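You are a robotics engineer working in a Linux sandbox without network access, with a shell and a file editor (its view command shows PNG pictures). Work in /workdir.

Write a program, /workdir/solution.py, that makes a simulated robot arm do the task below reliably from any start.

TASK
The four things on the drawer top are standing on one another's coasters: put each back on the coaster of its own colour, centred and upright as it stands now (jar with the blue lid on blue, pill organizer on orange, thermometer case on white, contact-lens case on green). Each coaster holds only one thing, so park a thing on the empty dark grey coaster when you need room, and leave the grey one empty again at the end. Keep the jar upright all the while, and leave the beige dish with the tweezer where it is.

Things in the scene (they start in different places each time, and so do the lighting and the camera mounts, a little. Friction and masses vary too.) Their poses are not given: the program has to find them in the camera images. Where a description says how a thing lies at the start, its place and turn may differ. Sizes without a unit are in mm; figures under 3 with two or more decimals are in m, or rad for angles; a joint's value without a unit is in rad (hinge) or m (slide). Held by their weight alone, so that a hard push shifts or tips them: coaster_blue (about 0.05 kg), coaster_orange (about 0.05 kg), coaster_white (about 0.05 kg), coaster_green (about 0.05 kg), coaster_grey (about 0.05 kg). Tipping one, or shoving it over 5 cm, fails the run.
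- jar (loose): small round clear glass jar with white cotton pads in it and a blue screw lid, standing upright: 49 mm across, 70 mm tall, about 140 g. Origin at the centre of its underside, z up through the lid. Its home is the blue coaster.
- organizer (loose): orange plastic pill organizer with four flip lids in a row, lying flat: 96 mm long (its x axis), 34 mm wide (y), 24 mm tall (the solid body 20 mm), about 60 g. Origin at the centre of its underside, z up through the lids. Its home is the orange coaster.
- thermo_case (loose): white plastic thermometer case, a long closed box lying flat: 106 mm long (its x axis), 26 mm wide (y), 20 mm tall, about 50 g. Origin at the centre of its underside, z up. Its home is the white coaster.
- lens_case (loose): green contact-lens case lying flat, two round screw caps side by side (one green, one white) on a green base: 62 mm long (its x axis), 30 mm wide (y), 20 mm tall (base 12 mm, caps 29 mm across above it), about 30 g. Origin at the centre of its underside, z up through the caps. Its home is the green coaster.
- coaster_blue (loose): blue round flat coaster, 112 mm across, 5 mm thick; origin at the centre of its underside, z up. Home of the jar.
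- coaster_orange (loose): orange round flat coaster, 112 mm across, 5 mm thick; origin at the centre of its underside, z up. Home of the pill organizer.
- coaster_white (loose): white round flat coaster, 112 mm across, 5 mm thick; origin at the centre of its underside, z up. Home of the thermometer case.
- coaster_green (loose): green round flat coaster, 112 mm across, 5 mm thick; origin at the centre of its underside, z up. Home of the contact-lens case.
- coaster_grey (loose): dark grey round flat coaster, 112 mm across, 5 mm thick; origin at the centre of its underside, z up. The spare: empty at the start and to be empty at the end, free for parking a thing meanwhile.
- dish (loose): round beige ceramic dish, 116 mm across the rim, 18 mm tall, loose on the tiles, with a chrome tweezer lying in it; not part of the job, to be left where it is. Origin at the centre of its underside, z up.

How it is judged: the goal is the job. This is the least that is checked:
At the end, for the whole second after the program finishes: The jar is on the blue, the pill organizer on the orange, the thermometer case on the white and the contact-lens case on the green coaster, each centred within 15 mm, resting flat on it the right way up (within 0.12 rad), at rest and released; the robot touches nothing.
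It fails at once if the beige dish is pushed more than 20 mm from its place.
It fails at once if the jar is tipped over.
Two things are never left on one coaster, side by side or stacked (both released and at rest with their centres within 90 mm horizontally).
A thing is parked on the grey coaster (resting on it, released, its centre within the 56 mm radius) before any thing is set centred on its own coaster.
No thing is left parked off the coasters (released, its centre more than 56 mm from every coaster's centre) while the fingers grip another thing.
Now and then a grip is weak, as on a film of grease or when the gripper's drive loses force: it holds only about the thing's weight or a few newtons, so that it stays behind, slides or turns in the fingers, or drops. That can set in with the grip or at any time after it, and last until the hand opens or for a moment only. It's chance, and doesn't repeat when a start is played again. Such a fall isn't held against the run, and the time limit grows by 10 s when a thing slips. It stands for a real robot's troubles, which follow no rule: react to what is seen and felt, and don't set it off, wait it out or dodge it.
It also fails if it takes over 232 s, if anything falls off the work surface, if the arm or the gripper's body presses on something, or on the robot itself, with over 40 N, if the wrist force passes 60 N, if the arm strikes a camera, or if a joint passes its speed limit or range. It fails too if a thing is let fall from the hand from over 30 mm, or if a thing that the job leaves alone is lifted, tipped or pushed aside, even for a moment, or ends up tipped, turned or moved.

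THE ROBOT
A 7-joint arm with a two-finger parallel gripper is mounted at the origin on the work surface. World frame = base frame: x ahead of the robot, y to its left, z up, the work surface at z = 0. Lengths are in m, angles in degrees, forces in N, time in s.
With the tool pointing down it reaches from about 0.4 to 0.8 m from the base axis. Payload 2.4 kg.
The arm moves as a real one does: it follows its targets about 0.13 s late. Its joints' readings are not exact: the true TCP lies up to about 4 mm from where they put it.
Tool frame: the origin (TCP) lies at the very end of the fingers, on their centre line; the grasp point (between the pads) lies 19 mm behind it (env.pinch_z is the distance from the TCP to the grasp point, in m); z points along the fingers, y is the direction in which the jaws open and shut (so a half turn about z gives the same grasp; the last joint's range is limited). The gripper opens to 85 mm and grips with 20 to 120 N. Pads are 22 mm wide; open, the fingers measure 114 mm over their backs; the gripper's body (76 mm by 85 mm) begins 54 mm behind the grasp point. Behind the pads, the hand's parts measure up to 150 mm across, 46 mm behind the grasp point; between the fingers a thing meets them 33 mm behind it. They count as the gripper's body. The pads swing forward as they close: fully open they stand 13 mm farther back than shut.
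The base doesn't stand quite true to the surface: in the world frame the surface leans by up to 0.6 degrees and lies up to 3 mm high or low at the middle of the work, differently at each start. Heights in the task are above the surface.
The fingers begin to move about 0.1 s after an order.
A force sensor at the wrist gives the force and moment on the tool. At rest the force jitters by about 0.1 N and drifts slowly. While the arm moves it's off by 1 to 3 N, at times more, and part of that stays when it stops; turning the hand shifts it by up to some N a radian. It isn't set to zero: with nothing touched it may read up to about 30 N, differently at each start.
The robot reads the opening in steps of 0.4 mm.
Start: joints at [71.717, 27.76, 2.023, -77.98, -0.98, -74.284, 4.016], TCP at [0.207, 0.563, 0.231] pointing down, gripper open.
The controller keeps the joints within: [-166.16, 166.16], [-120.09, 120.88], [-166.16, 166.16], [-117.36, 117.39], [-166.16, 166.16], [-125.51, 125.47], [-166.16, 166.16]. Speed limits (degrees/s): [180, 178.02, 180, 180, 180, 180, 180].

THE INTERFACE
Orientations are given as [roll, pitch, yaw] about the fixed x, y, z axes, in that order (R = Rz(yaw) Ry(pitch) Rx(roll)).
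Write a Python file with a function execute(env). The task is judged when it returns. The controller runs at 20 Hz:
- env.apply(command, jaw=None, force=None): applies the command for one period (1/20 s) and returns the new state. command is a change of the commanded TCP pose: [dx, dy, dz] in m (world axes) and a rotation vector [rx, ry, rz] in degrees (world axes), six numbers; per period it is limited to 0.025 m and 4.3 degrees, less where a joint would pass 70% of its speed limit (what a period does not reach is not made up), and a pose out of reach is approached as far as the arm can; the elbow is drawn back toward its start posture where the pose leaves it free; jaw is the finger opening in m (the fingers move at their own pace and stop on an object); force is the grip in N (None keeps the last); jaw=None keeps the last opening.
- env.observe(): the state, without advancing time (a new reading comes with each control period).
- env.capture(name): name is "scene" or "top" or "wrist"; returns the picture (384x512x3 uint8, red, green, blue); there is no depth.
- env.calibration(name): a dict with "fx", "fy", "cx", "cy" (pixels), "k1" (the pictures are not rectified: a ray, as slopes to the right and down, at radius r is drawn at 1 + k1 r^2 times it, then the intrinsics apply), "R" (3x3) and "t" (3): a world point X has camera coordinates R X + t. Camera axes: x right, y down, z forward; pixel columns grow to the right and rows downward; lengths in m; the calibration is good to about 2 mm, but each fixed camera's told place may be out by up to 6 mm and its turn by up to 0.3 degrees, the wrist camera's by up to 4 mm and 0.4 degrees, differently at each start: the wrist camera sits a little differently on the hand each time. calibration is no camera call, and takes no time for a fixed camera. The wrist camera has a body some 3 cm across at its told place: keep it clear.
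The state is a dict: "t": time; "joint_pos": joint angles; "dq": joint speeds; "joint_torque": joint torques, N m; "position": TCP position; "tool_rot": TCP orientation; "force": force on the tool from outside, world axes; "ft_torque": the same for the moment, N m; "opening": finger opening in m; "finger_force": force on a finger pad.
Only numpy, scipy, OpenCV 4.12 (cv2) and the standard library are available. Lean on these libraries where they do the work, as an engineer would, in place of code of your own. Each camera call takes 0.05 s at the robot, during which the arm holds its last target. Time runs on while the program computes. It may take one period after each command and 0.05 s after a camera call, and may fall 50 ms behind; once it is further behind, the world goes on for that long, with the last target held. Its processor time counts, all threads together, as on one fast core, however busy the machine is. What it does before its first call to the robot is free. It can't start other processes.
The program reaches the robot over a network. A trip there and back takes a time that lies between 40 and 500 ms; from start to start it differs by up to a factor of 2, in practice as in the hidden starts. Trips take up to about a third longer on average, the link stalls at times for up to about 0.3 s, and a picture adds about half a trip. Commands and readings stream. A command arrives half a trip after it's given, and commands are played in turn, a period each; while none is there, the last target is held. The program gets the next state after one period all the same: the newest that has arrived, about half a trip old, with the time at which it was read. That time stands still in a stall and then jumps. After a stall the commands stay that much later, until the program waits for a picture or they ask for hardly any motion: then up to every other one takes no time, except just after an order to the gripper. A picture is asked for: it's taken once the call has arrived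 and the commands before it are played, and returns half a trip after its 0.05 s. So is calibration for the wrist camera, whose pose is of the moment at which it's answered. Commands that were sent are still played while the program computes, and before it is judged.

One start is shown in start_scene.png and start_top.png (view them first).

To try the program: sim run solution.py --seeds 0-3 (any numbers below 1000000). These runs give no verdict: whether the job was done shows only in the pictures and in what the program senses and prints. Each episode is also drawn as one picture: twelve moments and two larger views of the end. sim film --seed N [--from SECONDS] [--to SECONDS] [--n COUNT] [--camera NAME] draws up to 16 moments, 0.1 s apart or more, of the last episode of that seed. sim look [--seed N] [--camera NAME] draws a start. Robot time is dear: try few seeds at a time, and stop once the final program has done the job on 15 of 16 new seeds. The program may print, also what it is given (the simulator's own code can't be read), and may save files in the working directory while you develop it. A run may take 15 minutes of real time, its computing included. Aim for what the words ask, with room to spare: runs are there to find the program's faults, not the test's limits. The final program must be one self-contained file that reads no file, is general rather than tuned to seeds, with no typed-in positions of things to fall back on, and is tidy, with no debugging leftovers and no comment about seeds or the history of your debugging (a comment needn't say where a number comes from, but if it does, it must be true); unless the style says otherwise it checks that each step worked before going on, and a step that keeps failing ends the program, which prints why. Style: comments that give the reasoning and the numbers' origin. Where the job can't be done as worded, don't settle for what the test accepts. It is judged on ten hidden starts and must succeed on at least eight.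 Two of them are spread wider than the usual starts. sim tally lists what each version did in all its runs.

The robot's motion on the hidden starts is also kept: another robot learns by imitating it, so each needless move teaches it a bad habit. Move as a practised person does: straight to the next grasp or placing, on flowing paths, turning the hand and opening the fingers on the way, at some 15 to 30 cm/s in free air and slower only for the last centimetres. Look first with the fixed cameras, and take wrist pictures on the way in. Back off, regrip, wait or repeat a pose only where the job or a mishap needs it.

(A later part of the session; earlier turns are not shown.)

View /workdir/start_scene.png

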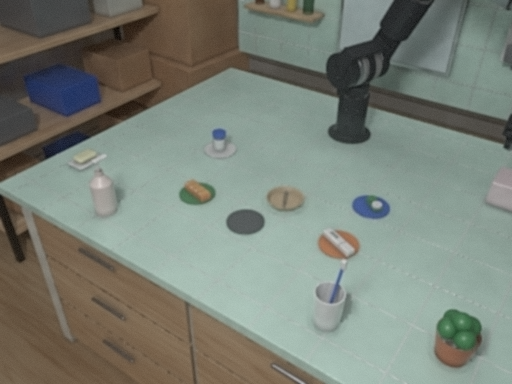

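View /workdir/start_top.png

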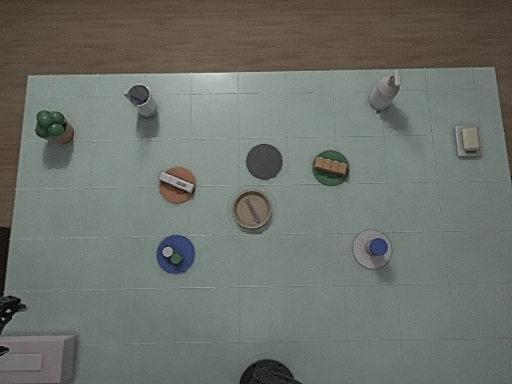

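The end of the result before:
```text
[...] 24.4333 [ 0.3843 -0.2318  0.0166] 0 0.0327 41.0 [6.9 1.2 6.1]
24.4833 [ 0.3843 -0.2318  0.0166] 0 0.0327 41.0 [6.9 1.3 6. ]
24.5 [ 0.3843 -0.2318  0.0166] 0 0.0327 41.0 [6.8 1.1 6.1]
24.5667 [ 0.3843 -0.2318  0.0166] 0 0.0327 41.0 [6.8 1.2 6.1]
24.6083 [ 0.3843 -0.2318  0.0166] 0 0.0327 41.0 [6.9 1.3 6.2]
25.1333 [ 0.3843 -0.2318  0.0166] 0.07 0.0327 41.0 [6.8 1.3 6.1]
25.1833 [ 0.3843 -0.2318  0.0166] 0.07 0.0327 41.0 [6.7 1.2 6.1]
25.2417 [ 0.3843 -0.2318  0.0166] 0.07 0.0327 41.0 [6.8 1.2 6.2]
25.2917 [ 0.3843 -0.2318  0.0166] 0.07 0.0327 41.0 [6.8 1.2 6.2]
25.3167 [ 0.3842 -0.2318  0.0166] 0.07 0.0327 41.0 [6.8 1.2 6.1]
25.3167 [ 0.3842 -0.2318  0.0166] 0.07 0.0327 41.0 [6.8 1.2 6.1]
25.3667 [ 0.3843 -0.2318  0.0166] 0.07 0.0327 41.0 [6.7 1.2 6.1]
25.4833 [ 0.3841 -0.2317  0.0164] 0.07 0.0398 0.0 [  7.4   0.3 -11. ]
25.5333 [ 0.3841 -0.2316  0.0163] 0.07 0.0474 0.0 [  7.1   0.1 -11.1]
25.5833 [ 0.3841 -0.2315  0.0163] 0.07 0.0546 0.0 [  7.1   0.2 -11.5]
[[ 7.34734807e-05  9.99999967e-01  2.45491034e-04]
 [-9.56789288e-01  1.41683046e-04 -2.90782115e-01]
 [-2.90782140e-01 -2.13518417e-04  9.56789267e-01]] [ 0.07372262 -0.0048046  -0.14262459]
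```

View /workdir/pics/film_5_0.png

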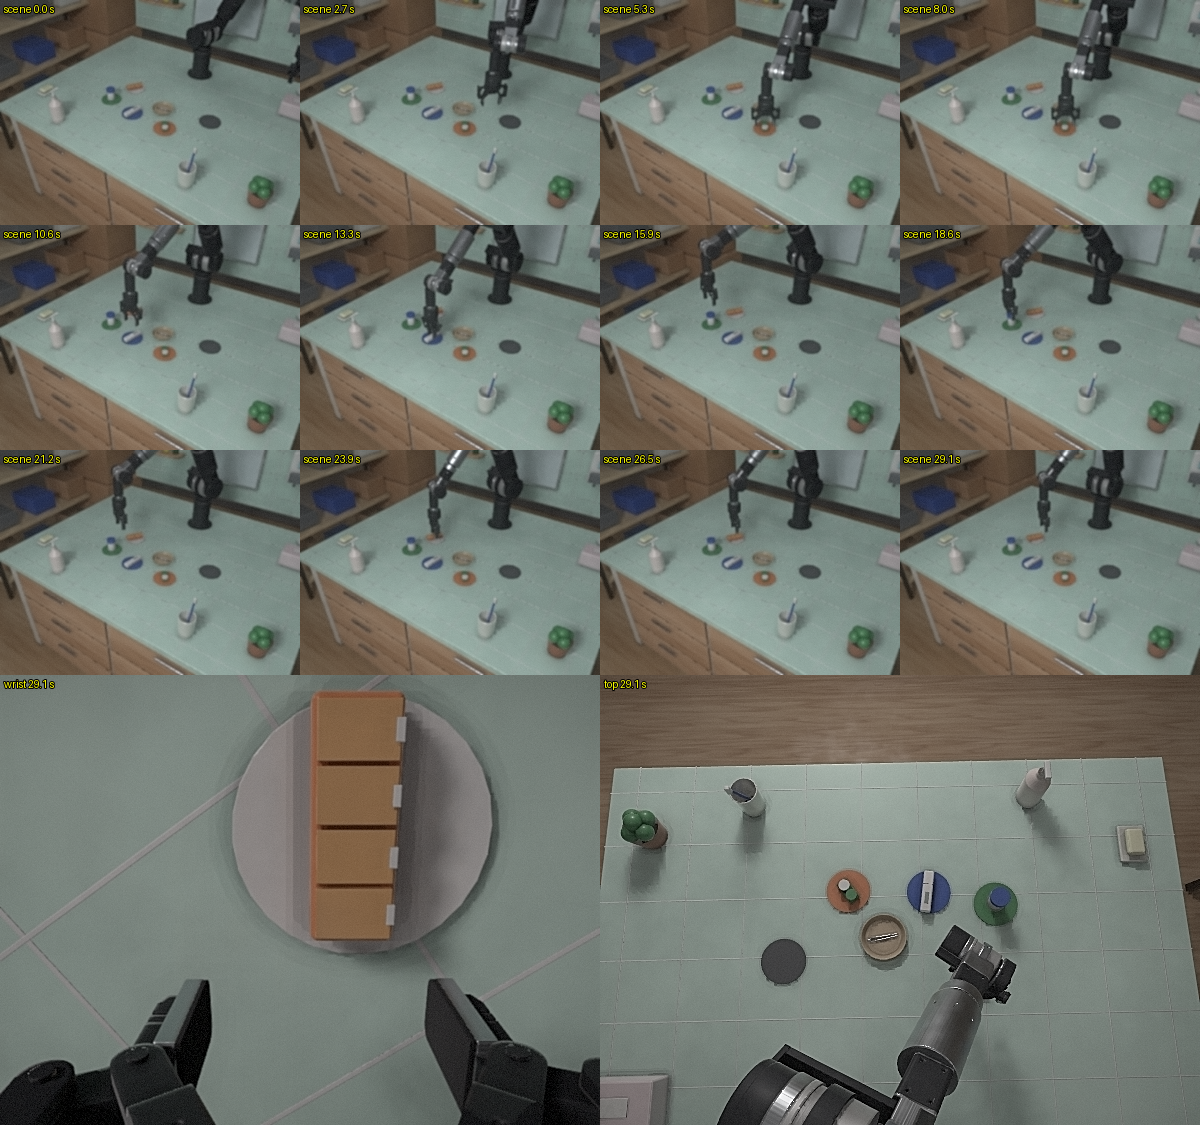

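```bash
cd /workdir; for s in $(seq 40 99); do f=$(sim look --seed $s --camera top | awk '{print $2}'); mv $f looks/top_$s.png;  f=$(sim look --seed $s --camera wrist | awk '{print $2}'); mv $f looks/wrist_$s.png; done
cat > t1.py <<'E'
import cv2,numpy as np,pickle,glob
def tips(im):
    g=cv2.GaussianBlur(im[...,1].astype(np.float32),(0,0),1.0)
    gy,gx=np.gradient(g); out=[]
    def peak(p):
        i=np.argmax(p[1:-1])+1; a,b,c=p[i-1:i+2]; return i+0.5*(a-c)/(a-2*b+c)
    for u0,side in ((141,-1),(391,1)):
        u=u0-25+peak(-side*gx[290:305,u0-25:u0+26].mean(0))
        c=int(round(u))+side*11
        v=250+peak(-gy[250:292,c-4:c+5].mean(1))
        r=int(round(v))+25
        u=u0-25+peak(-side*gx[r-5:r+6,u0-25:u0+26].mean(0))
        out.append((u,v))
    return np.array(out)
T=np.array([tips(cv2.imread(f'looks/wrist_{i}.png')) for i in range(100)])
print(T.mean(0),T.std(0),T.min(0),T.max(0)); d=T[:,1]-T[:,0]; print(np.sort(d[:,0]).round(1),np.sort(d[:,1]).round(1))
cal,s0,log,pics=pickle.load(open('data/p1.pkl','rb'))
for i,n,u,v in [(0,'orange',320,200),(0,'whitecap',264,190),(0,'greencap',262,246),(0,'base',245,166),(3,'blue',330,200),(3,'thermo',272,150),(3,'disp',265,248),(3,'dish',185,370),(6,'green',330,160),(6,'lid',272,220),(9,'white',340,200),(9,'org',272,190),(9,'orgbody',272,123)]:
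    im=cv2.blur(pics[i][1],(3,3)).astype(np.float32); t=np.median(im[:250].reshape(-1,3),0); c=im[v,u]/t*[.88,1,.95]
    print(n,t,cv2.cvtColor(np.float32([[c]]),cv2.COLOR_RGB2HSV).round(2))
im=cv2.blur(cv2.imread('looks/top_0.png')[...,::-1],(3,3)).astype(np.float32); t=np.median(im[150:300,100:400].reshape(-1,3),0)
for n,u,v in [('grey',160,244),('orange',228,180),('blue',274,184),('thermo',286,175),('green',334,197),('lid',349,190),('white',323,247),('org',336,251),('dish',247,232),('wc',212,179),('gc',218,188)]:
    c=im[v,u]/t*[.88,1,.95]; print(n,t,cv2.cvtColor(np.float32([[c]]),cv2.COLOR_RGB2HSV).round(2))
E
python3 t1.py
```

```text
[[140.67515828 264.71878851]
 [389.30848061 264.7209404 ]] [[4.48342925 5.32742468]
 [4.58944236 5.23361369]] [[129.42580971 253.25402373]
 [380.21671048 253.78331266]] [[149.94985849 276.07539773]
 [399.7199648  275.93062082]]
[242.6 243.  243.  243.7 243.8 244.1 244.1 244.3 244.3 244.6 244.6 244.7
 244.8 245.  245.1 245.5 245.6 245.6 245.7 245.7 245.8 245.9 245.9 245.9
 246.  246.1 246.2 246.2 246.3 246.4 246.5 246.6 247.  247.1 247.1 247.1
 247.3 247.5 247.5 247.6 247.7 248.1 248.3 248.4 248.4 248.4 248.5 248.5
 248.6 248.7 248.8 248.9 249.  249.1 249.2 249.2 249.3 249.5 249.5 249.6
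 249.9 249.9 250.  250.1 250.2 250.2 250.3 250.3 250.4 250.4 250.4 250.6
 250.7 250.9 251.  251.1 251.1 251.2 251.3 251.4 251.4 251.4 251.5 251.5
 251.6 251.6 251.7 251.7 252.  252.8 252.9 252.9 253.2 253.4 253.5 254.1
 254.1 254.2 254.5 254.8] [-1.7 -1.6 -1.4 -1.4 -1.3 -1.2 -1.2 -1.1 -1.1 -1.1 -1.  -1.  -0.9 -0.9
 -0.9 -0.9 -0.8 -0.7 -0.7 -0.7 -0.7 -0.6 -0.6 -0.6 -0.6 -0.6 -0.6 -0.6
 -0.5 -0.5 -0.5 -0.5 -0.5 -0.5 -0.4 -0.4 -0.3 -0.2 -0.2 -0.2 -0.1 -0.1
 -0.1 -0.1 -0.  -0.   0.   0.   0.   0.   0.1  0.1  0.1  0.2  0.2  0.2
  0.2  0.2  0.2  0.3  0.3  0.3  0.3  0.4  0.4  0.4  0.4  0.5  0.5  0.5
  0.5  0.5  0.5  0.5  0.6  0.6  0.6  0.6  0.6  0.6  0.7  0.7  0.7  0.7
  0.9  0.9  0.9  1.   1.   1.   1.   1.   1.1  1.1  1.2  1.2  1.2  1.4
  1.4  1.4]
orange [122. 132. 126.] [[[21.43  0.54  0.95]]]
whitecap [122. 132. 126.] [[[1.3618e+02 3.0000e-02 1.0200e+00]]]
greencap [122. 132. 126.] [[[132.09   0.41   0.68]]]
base [122. 132. 126.] [[[131.45   0.38   0.67]]]
blue [125. 136. 130.] [[[223.8    0.57   0.82]]]
thermo [125. 136. 130.] [[[1.0956e+02 2.0000e-02 1.0700e+00]]]
disp [125. 136. 130.] [[[1.6296e+02 9.0000e-02 7.8000e-01]]]
dish [125. 136. 130.] [[[36.78  0.26  0.7 ]]]
green [124. 134. 128.] [[[132.21   0.4    0.69]]]
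lid [124. 134. 128.] [[[223.97   0.56   0.83]]]
white [116. 124. 118.] [[[1.507e+02 2.000e-02 8.400e-01]]]
org [116. 124. 118.] [[[33.38  0.42  0.99]]]
orgbody [116. 124. 118.] [[[23.03  0.48  1.01]]]
grey [123. 134. 127.] [[[1.9876e+02 6.0000e-02 4.6000e-01]]]
orange [123. 134. 127.] [[[21.47  0.44  0.94]]]
blue [123. 134. 127.] [[[223.92   0.48   0.76]]]
thermo [123. 134. 127.] [[[1.5711e+02 3.0000e-02 1.1300e+00]]]
green [123. 134. 127.] [[[133.97   0.33   0.64]]]
lid [123. 134. 127.] [[[224.2    0.48   0.78]]]
white [123. 134. 127.] [[[1.1734e+02 2.0000e-02 9.9000e-01]]]
org [123. 134. 127.] [[[31.62  0.43  0.79]]]
dish [123. 134. 127.] [[[39.13  0.19  0.89]]]
wc [123. 134. 127.] [[[1.4158e+02 3.0000e-02 1.1000e+00]]]
gc [123. 134. 127.] [[[133.12   0.29   0.72]]]
```

```bash
cd /workdir; cat > part1.py <<'E'
"""Put four things back on the coasters of their own colours.

One picture from the top camera gives the layout, good to about a centimetre,
and from it the shortest order of moves.  Each move is then guided by the wrist
camera: a picture on the way in to the grasp, one on the way in to the placing,
and one each while the hand stands still anyway to close and to open.  The
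opening and the pad force tell of a lost or weak grip; a lost thing is looked
for and picked up again.

Lengths are in m, angles in degrees, forces in N.  A pose is (x, y, z, yaw),
both of a thing (the centre of its underside) and of the downward-pointing TCP.
"""
from collections import namedtuple
from functools import lru_cache
from itertools import product

import cv2
import numpy as np
from scipy.optimize import least_squares, linear_sum_assignment
from scipy.spatial.transform import Rotation

cv2.setNumThreads(1)  # all threads' time counts, so more of them gain nothing


class Failure(Exception):
    """The job can't go on; the message says why."""


# ------------------------------------------------------------------ shapes

# An upright prism of one colour: outline points with their outward normals,
# points inside the top face, and the heights of its bottom and top.
Prism = namedtuple("Prism", "colour rim normals face z0 z1")


def box(colour, length, width, z0, z1, face=True):
    along, across = np.linspace(-.44, .44, 10) * length, np.linspace(-.3, .3, 5) * width
    rim = [(x, s * width / 2, 0, s) for s in (-1, 1) for x in along]
    rim += [(s * length / 2, y, s, 0) for s in (-1, 1) for y in across]
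    rim = np.array(rim)
    inside = np.array(list(product(along, across[::4]))) if face else np.empty((0, 2))
    return Prism(colour, rim[:, :2], rim[:, 2:], inside, z0, z1)


def disc(colour, diameter, z0, z1, x=0.0, n=24):
    turn = np.arange(n) * 2 * np.pi / n
    normals = np.c_[np.cos(turn), np.sin(turn)]
    spokes = normals * diameter / 2
    return Prism(colour, spokes + (x, 0), normals, 0.72 * spokes[::2] + (x, 0), z0, z1)


# Sizes are those of the task.  tip is how far above the thing's underside the
# fingertips hold it: low on the flat things, so as to take the lens case by its
# 12 mm base, and on the jar above its centre of mass, so that it hangs upright.
Thing = namedtuple("Thing", "home length width height tip shape")
THINGS = {
    "jar": Thing("blue", .049, .049, .070, .043, [disc("blue", .049, .058, .070, n=32)]),
    "organizer": Thing("orange", .096, .034, .024, .003, [box("amber", .096, .034, 0, .023)]),
    "thermo_case": Thing("white", .106, .026, .020, .003, [box("white", .106, .026, .001, .019)]),
    "lens_case": Thing("green", .062, .030, .020, .003, [
        box("green", .062, .030, .001, .012, face=False),
        disc("white", .029, .018, .020, x=.016, n=20),
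        disc("green", .029, .018, .020, x=-.016, n=12)]),
}
COASTERS = ("blue", "orange", "white", "green", "grey")
COASTER_RADIUS, COASTER_HEIGHT = .056, .005
DISH_RADIUS, DISH_HEIGHT = .058, .018
DISCS = {name: [disc(name, 2 * COASTER_RADIUS, .002, COASTER_HEIGHT, n=64)] for name in COASTERS}
DISCS["dish"] = [disc("beige", 2 * DISH_RADIUS, .012, DISH_HEIGHT, n=64)]


def wrap(angle, period=360):
    return (angle + period / 2) % period - period / 2


def apart(a, b):
    """Horizontal distance between poses."""
    return np.linalg.norm(np.asarray(a)[..., :2] - np.asarray(b)[..., :2], axis=-1)


def turned(points, yaw):
    """Planar points (M, 2) turned by each of N yaws: (N, M, 2)."""
    z = np.exp(1j * np.radians(yaw))[:, None] * (points[:, 0] + 1j * points[:, 1])
    return np.stack([z.real, z.imag], -1)


# ------------------------------------------------------------------ vision

# Measured in sample pictures: the tiles' colour in light that makes white
# things neutral, and in that light each colour's range of hue and saturation.
TILE_RGB = np.float32([.905, 1, .962])
HUE_AND_SATURATION = {
    "blue": (205, 245, .22, 1.1), "green": (105, 150, .20, 1.1), "orange": (5, 29, .30, 1.1),
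    "amber": (14, 45, .30, 1.1), "beige": (22, 60, .10, .36)}


def ramp(x, middle, width):
    return np.clip((x - middle) / width + .5, 0, 1)


class View:
    """A calibrated picture in which known shapes are found by their colour and outline."""

    def __init__(self, image, cal):
        self.cal = cal
        self.R, self.t = np.asarray(cal["R"]), np.asarray(cal["t"])
        self.eye = -self.R.T @ self.t
        rgb = cv2.GaussianBlur(np.float32(image), (0, 0), .8)
        # The pale green tiles fill most of every picture and give the white balance.
        some = rgb[::6, ::6].reshape(-1, 3)
        r, g, b = some.T
        tiles = some[(g > 50) & (r < .98 * g) & (r > .75 * g) & (b < 1.05 * g)]
        self.rgb = rgb * (TILE_RGB / np.median(tiles if len(tiles) > 100 else some, axis=0))
        self.hsv = cv2.split(cv2.cvtColor(self.rgb, cv2.COLOR_RGB2HSV))
        self.likeness = lru_cache(None)(self._likeness)

    def _likeness(self, colour):
        """For each pixel, from 0 to 1, how well it has this colour."""
        h, s, v = self.hsv
        if colour in HUE_AND_SATURATION:
            h0, h1, s0, s1 = HUE_AND_SATURATION[colour]
            return ramp(h, h0, 6) * ramp(h, h1, -6) * ramp(s, s0, .08) * ramp(s, s1, -.08)
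        # Neutral things lack the tiles' 10 % excess of green over red, in shadow too.
        red_share = self.rgb[..., 0] / (self.rgb[..., 1] + 1e-3)
        neutral = ramp(red_share, .945, .04) * ramp(s, .15, -.08)
        if colour == "white":
            return neutral * ramp(v, .66, .25)
        return neutral * ramp(v, .72, -.15)

    def project(self, xy, z):
        p = xy @ self.R[:, :2].T + z[..., None] * self.R[:, 2] + self.t
        x, y = p[..., 0] / p[..., 2], p[..., 1] / p[..., 2]
        c = self.cal
        # The radius is capped, or barrel distortion would fold far points back into view.
        bend = 1 + c["k1"] * np.minimum(x * x + y * y, 1)
        return np.float32(np.stack([c["fx"] * x * bend + c["cx"], c["fy"] * y * bend + c["cy"]], -1))

    @staticmethod
    def sample(image, pixels):
        return cv2.remap(image, pixels, None, cv2.INTER_LINEAR, borderMode=cv2.BORDER_REPLICATE)

    def shows(self, pixels):
        rows, columns = self.rgb.shape[:2]
        u, v = pixels[..., 0], pixels[..., 1]
        return (u >= 0) & (u <= columns - 1) & (v >= 0) & (v <= rows - 1)

    def silhouette(self, prism, poses):
        """The outline as seen: the lower edge of sides that face the camera, else the upper."""
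        xy = poses[:, None, :2] + turned(prism.rim, poses[:, 3])
        normals = turned(prism.normals, poses[:, 3])
        facing = np.einsum("nmk,nmk->nm", self.eye[:2] - xy, normals) > 0
        return xy, poses[:, 2:3] + np.where(facing, prism.z0, prism.z1), normals

    def fill(self, shape, poses):
        """For each pose, the share of the top faces that has the right colour."""
        shares = []
        for prism in shape:
            if len(prism.face):
                xy = poses[:, None, :2] + turned(prism.face, poses[:, 3])
                pixels = self.project(xy, poses[:, 2:3] + prism.z1)
                shares.append(np.mean(self.sample(self.likeness(prism.colour), pixels) * self.shows(pixels), 1))
        return np.min(shares, axis=0)

    def score(self, shape, poses, band):
        """Match of each pose, 0 to 1: the right colour inside, and a change across the outline.

        Plain contrast counts besides a change of colour, for a thing on its own
        coaster has only its shading to show where it ends.
        """
        edges = []
        for prism in shape:
            xy, z, normals = self.silhouette(prism, poses)
            inner, outer = self.project(xy - band * normals, z), self.project(xy + band * normals, z)
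            like = self.likeness(prism.colour)
            change = np.linalg.norm(self.sample(self.rgb, inner) - self.sample(self.rgb, outer), axis=-1)
            edges.append(self.sample(like, inner) * self.shows(outer)
                         * (.65 * change / (change + .08) + .35 * (1 - self.sample(like, outer))))
        return np.mean(np.hstack(edges), 1) * self.fill(shape, poses)

    def search(self, shape, near, radius, yaws=(0,)):
        """Best pose within radius of near and at its height, with its score."""
        step = .004
        span = np.arange(-round(radius / step), round(radius / step) + 1) * step
        poses = np.stack(np.meshgrid(span, span, 0, yaws), -1).reshape(-1, 4) + near
        # Colour alone is cheap and weeds out most poses (remap takes under 32768 rows).
        fill = np.concatenate([self.fill(shape, poses[i:i + 30000]) for i in range(0, len(poses), 30000)])
        best = np.argsort(-fill)[:2500]
        poses = poses[best[fill[best] >= .75 * fill.max()]]
        pose = poses[np.argmax(self.score(shape, poses, step))]
        nudges = np.array(list(product((0, -1, 1), (0, -1, 1), (0,), (0, -1, 1) if len(yaws) > 1 else (0,))))
        blur = 1.5 * np.linalg.norm(self.eye - pose[:3]) / self.cal["fx"]  # an edge is some 3 pixels wide
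        for size in (2, 2, 1, 1, .5, .5):
            poses = pose + nudges * size * np.array([.001, .001, 0, 1.5])
            scores = self.score(shape, poses, max(blur, .0015, .0015 * size))
            pose = poses[np.argmax(scores)]
        return pose, scores.max()

    def find_thing(self, name, near, radius, turn=180):
        """Search for a thing within radius of near, and within turn of its yaw."""
        if name == "jar":
            yaws = [0]
        else:
            yaws = np.arange(-min(turn, 90), min(turn + 1, 90), 10)
            if name == "lens_case":  # its two ends differ in colour
                yaws = np.r_[yaws, yaws + 180]
        return self.search(THINGS[name].shape, near, radius, yaws)

    def patches(self, colour, size, height, count=4):
        """Middles of the best patches of a colour, about size across, within the arm's reach."""
        step = .005
        xy = np.stack(np.meshgrid(np.arange(0, .86, step), np.arange(-.8, .8, step)), -1)
        pixels = self.project(xy, np.array(height))
        cells = round(size / step) | 1
        share = cv2.blur(self.sample(self.likeness(colour), pixels) * self.shows(pixels), (cells, cells))
        share[np.abs(apart(xy, (0, 0)) - .59) > .26] = -1
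        for _ in range(count):
            peak = xy[np.unravel_index(np.argmax(share), share.shape)]
            share[apart(xy, peak) < .06] = -1
            yield np.r_[peak, 0, 0]

    def find_disc(self, name):
        """A coaster or the dish, wherever it is."""
        prism, = DISCS[name]
        found = [self.search(DISCS[name], near, .024) for near in self.patches(prism.colour, .11, prism.z1, 3)]
        return max(found, key=lambda f: f[1])

    def measure_coaster(self, name, near, height_known):
        """A coaster's pose from its rim, whose apparent size gives the height; None if unclear."""
        prism, = DISCS[name]
        pose, _ = self.search(DISCS[name], near, .02)
        like = self.likeness(name)
        for reach in (.005, .003):
            xy, z, normals = (a[0] for a in self.silhouette(prism, pose[None]))
            offsets = np.linspace(-reach, reach, 41)
            lines = self.project(xy[:, None] + offsets[:, None] * normals[:, None], z[:, None])
            slope = np.linalg.norm(np.gradient(self.sample(self.rgb, lines), axis=1), axis=-1)
            # The rim is the steepest change close to where the coaster's colour ends.
            colour = self.sample(like, lines)
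            end = (colour.mean(1, keepdims=True) * 2 - 1) * reach
            slope = cv2.blur(slope, (5, 1)) * (np.abs(offsets - end) < .0012)
            edge = lines[np.arange(len(xy)), np.argmax(slope, 1)]
            beyond = self.sample(self.hsv[2], lines)[:, -1]  # dark where a finger hides the rim
            good = (colour[:, 3] > .5) & (colour[:, -4] < .3) & (beyond > .5) & self.shows(lines).all(1)
            if good.mean() < .3:
                return None
            across = (lines[:, -1] - lines[:, 0])[good]
            across /= np.linalg.norm(across, axis=1, keepdims=True)

            # Pixels that the outline moves per metre of shift: linear over a few mm.
            def outline(shift):
                return np.sum((self.project(xy[good] + shift[:2], z[good] + shift[2]) - edge[good]) * across, 1)
            miss = outline(np.zeros(3))
            axes = np.eye(3)[:2 if height_known else 3]
            gain = np.array([outline(.001 * axis) - miss for axis in axes], float).T
            fit = least_squares(lambda mm: miss + gain @ mm, np.zeros(len(axes)), jac=lambda mm: gain.copy(),
                                loss="soft_l1", f_scale=.4, xtol=1e-3)
            pose[:len(axes)] += fit.x / 1000
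        return pose if np.median(np.abs(fit.fun)) < 1 else None


# Where the open fingertips (inner face, end) appear from the camera's told
# place: the mean over 100 mountings.  85 mm over their gap gives their depth.
FINGERTIP_PIXELS = np.array([[140.7, 264.7], [389.3, 264.7]])
FINGERTIP_DEPTH = .144


def mount_error(image, cal):
    """What to add to camera coordinates so that the open fingers are where this picture has them."""
    down, right = np.gradient(cv2.GaussianBlur(np.float32(image[..., 1]), (0, 0), 1))

    def peak(profile):
        i = np.argmax(profile[1:-1]) + 1
        a, b, c = profile[i - 1:i + 2]
        return i + np.clip(.5 * (a - c) / (a - 2 * b + c - 1e-6), -.5, .5)

    tips = []
    for (u0, v0), side in zip(np.int32(FINGERTIP_PIXELS.round()), (-1, 1)):
        def inner_face(row):
            return u0 - 25 + peak(-side * right[row - 5:row + 6, u0 - 25:u0 + 26].mean(0))
        column = round(inner_face(v0 + 32)) + 11 * side
        v = v0 - 18 + peak(-down[v0 - 18:v0 + 19, column - 4:column + 5].mean(1))
        tips.append((inner_face(round(v) + 25), v))

    K = np.array([[cal["fx"], 0, cal["cx"]], [0, cal["fy"], cal["cy"]], [0, 0, 1]])
    told, seen = (cv2.undistortPoints(np.float64(p)[:, None], K, np.array([cal["k1"], 0, 0, 0]))[:, 0]
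                  for p in (FINGERTIP_PIXELS, tips))
    depth = FINGERTIP_DEPTH * apart(*told) / apart(*seen)
    error = depth * np.r_[seen.mean(0), 1] - FINGERTIP_DEPTH * np.r_[told.mean(0), 1]
    # 4 mm and 0.4 degrees explain 5 mm at most: much more is a misreading.
    return error if np.abs(error).max() < .007 else np.zeros(3)


def survey(view):
    """From the top camera: the poses of coasters, dish and things, and the coaster under each thing."""
    poses = {}
    for name in DISCS:
        poses[name], score = view.find_disc(name)
        if score < .15:
            raise Failure(f"the top camera doesn't show the {name} " + ("coaster" if name in COASTERS else ""))
    taken = COASTERS[:4]
    found = [[view.find_thing(name, poses[c] + (0, 0, COASTER_HEIGHT, 0), .024) for c in taken] for name in THINGS]
    _, columns = linear_sum_assignment([[score for _, score in row] for row in found], maximize=True)
    stands_on = {}
    for name, row, column in zip(THINGS, found, columns):
        poses[name], stands_on[name] = row[column][0], taken[column]
    return poses, stands_on
E
cat > t2.py <<'E'
from part1 import *
import pickle,glob,time,sys
np.set_printoptions(precision=4,suppress=True,linewidth=200)
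def draw(im,v,shape,pose,col=(0,0,255),k=1):
    for p in shape:
        xy,z,n=v.silhouette(p,pose[None])
        for q in v.project(xy,z)[0]: cv2.circle(im,tuple(np.int32((q+.5)*k*4-2)),4,col,-1,cv2.LINE_AA,2)
if __name__=='__main__':
  d=pickle.load(open(sorted(glob.glob('data/p0_*'))[3],'rb'))
  S=[];T=[];out=[];from collections import Counter; C=Counter()
  for i in range(100):
    im=cv2.imread(f'looks/top_{i}.png'); t=time.process_time(); v=View(im[...,::-1],d['top_cal'])
    try: P,on=survey(v)
    except Failure as e: print(i,e); continue
    T.append(time.process_time()-t); C[tuple(on.values())]+=1
    S.append([v.score(DISCS[n] if n in DISCS else THINGS[n].shape,P[n][None],.0045)[0] for n in P]+[max(apart(P[n],P[on[n]]) for n in on)*10])
    im=cv2.resize(im,None,fx=2,fy=2)
    for n in P: draw(im,v,DISCS[n] if n in DISCS else THINGS[n].shape,P[n],k=2)
    out.append(im[200:620,200:840])
    if i==0: P0,on0=P,on
  S=np.array(S); print(list(P),S.min(0),S.argmin(0),np.median(S,0),S.max(0),np.mean(T),C,sep='\n')
  o=[out[i] for i in np.argsort(S[:,:10].min(1))[:9]]
  cv2.imwrite('m.png',np.vstack([np.hstack(o[i:i+3]) for i in (0,3,6)]))
  cal,s0,log,pics=pickle.load(open('data/p1.pkl','rb'))
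  e=mount_error(cv2.imread('looks/wrist_0.png'),cal); print(e)
  Rt=Rotation.from_euler('xyz',s0['tool_rot'],degrees=True).as_matrix(); Rc=np.array(cal['R'])@Rt; tc=cal['R']@s0['position']+cal['t']+e
  o=[]
  for k,(tag,im,s) in enumerate(pics[:12]):
    n=['lens_case','thermo_case','jar','organizer'][k//3]
    R=Rc@Rotation.from_euler('xyz',s['tool_rot'],degrees=True).as_matrix().T; t=time.process_time()
    v=View(im,dict(cal,R=R,t=tc-R@s['position'])); c=v.measure_coaster(on0[n],P0[on0[n]],False)
    if c is None: print('none'); c=P0[on0[n]]
    p,sc=v.find_thing(n,np.r_[P0[n][:2],c[2]+.005,P0[n][3]],.02,20); print(tag,P0[on0[n]],c,P0[n],p,sc,time.process_time()-t)
    im=im[...,::-1].copy(); draw(im,v,DISCS[on0[n]],c,(0,255,255)); draw(im,v,THINGS[n].shape,p); o.append(im)
  cv2.imwrite('m2.png',np.vstack([np.hstack(o[i:i+3]) for i in (0,3,6,9)]))
E
OMP_NUM_THREADS=1 python3 t2.py
```

View /workdir/m.png

View /workdir/m2.png

```text
13 the top camera doesn't show the grey coaster
21 the top camera doesn't show the grey coaster
25 the top camera doesn't show the green coaster
35 the top camera doesn't show the green coaster
41 the top camera doesn't show the orange coaster
54 the top camera doesn't show the green coaster
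59 the top camera doesn't show the green coaster
60 the top camera doesn't show the green coaster
69 the top camera doesn't show the green coaster
71 the top camera doesn't show the orange coaster
79 the top camera doesn't show the grey coaster
83 the top camera doesn't show the orange coaster
90 the top camera doesn't show the orange coaster
93 the top camera doesn't show the grey coaster
98 the top camera doesn't show the green coaster
['blue', 'orange', 'white', 'green', 'grey', 'dish', 'jar', 'organizer', 'thermo_case', 'lens_case']
[0.5179 0.1669 0.1995 0.1702 0.1567 0.3182 0.     0.     0.3451 0.     0.057 ]
[67  6 12 14 31 19  9  1 68  0 20]
[0.8324 0.43   0.3848 0.4527 0.374  0.6699 0.7832 0.2811 0.806  0.1429 0.3394]
[0.9424 0.8213 0.7268 0.9107 0.5901 0.8472 0.9155 0.5833 0.9375 0.4783 0.3895]
0.2512397742588235
Counter({('green', 'orange', 'blue', 'white'): 22, ('green', 'white', 'orange', 'blue'): 18, ('blue', 'green', 'orange', 'white'): 15, ('white', 'green', 'blue', 'orange'): 9, ('white', 'green', 'orange', 'blue'): 8, ('green', 'orange', 'white', 'blue'): 5, ('blue', 'green', 'white', 'orange'): 5, ('blue', 'orange', 'white', 'green'): 2, ('white', 'orange', 'blue', 'green'): 1})
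[ 0.0016  0.0023 -0.0005]
none
lens [0.108 0.627 0.    0.   ] [0.108 0.627 0.    0.   ] [  0.084   0.603   0.005 -90.   ] [   0.064    0.583    0.005 -110.   ] 0.0 0.02043571600000149
none
lens_low [0.108 0.627 0.    0.   ] [0.108 0.627 0.    0.   ] [  0.084   0.603   0.005 -90.   ] [   0.064    0.583    0.005 -110.   ] 0.0 0.020027304999999274
none
lens_grip [0.108 0.627 0.    0.   ] [0.108 0.627 0.    0.   ] [  0.084   0.603   0.005 -90.   ] [   0.064    0.583    0.005 -110.   ] 0.0 0.02007006499999875
thermo [ 0.5875 -0.0945  0.      0.    ] [ 0.5828 -0.0971 -0.0002  0.    ] [  0.588   -0.0935   0.005  -10.    ] [  0.5825  -0.095    0.0048 -10.75  ] 0.9113866 0.01153523900000053
thermo_low [ 0.5875 -0.0945  0.      0.    ] [ 0.582  -0.0987 -0.001   0.    ] [  0.588   -0.0935   0.005  -10.    ] [  0.5815  -0.0965   0.004  -11.5   ] 0.6011275 0.011627049000001222
thermo_grip [ 0.5875 -0.0945  0.      0.    ] [ 0.5821 -0.0987 -0.0008  0.    ] [  0.588   -0.0935   0.005  -10.    ] [ 0.581  -0.093   0.0042 -8.5   ] 0.3184036 0.011484269000000324
jar [ 0.5525 -0.271   0.      0.    ] [ 0.5458 -0.2709 -0.0009  0.    ] [ 0.554 -0.269  0.005  0.   ] [ 0.55   -0.2695  0.0041  0.    ] 0.8786036 0.009276716999998769
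jar_low [ 0.5525 -0.271   0.      0.    ] [ 0.5449 -0.2731 -0.0008  0.    ] [ 0.554 -0.269  0.005  0.   ] [ 0.549  -0.2715  0.0042  0.    ] 0.75278 0.010069876999999394
jar_grip [ 0.5525 -0.271   0.      0.    ] [ 0.5467 -0.2674 -0.      0.    ] [ 0.554 -0.269  0.005  0.   ] [ 0.5515 -0.266   0.005   0.    ] 0.73865914 0.010514967999998959
none
org [0.597  0.1105 0.     0.    ] [0.597  0.1105 0.     0.    ] [ 0.572  0.132  0.005 32.25 ] [ 0.552  0.112  0.005 12.25 ] 0.0 0.011269629000000947
none
org_low [0.597  0.1105 0.     0.    ] [0.597  0.1105 0.     0.    ] [ 0.572  0.132  0.005 32.25 ] [ 0.552  0.112  0.005 12.25 ] 0.0 0.011099468000001167
none
org_grip [0.597  0.1105 0.     0.    ] [0.597  0.1105 0.     0.    ] [ 0.572  0.132  0.005 32.25 ] [ 0.552  0.112  0.005 12.25 ] 0.0 0.01095786800000198
```

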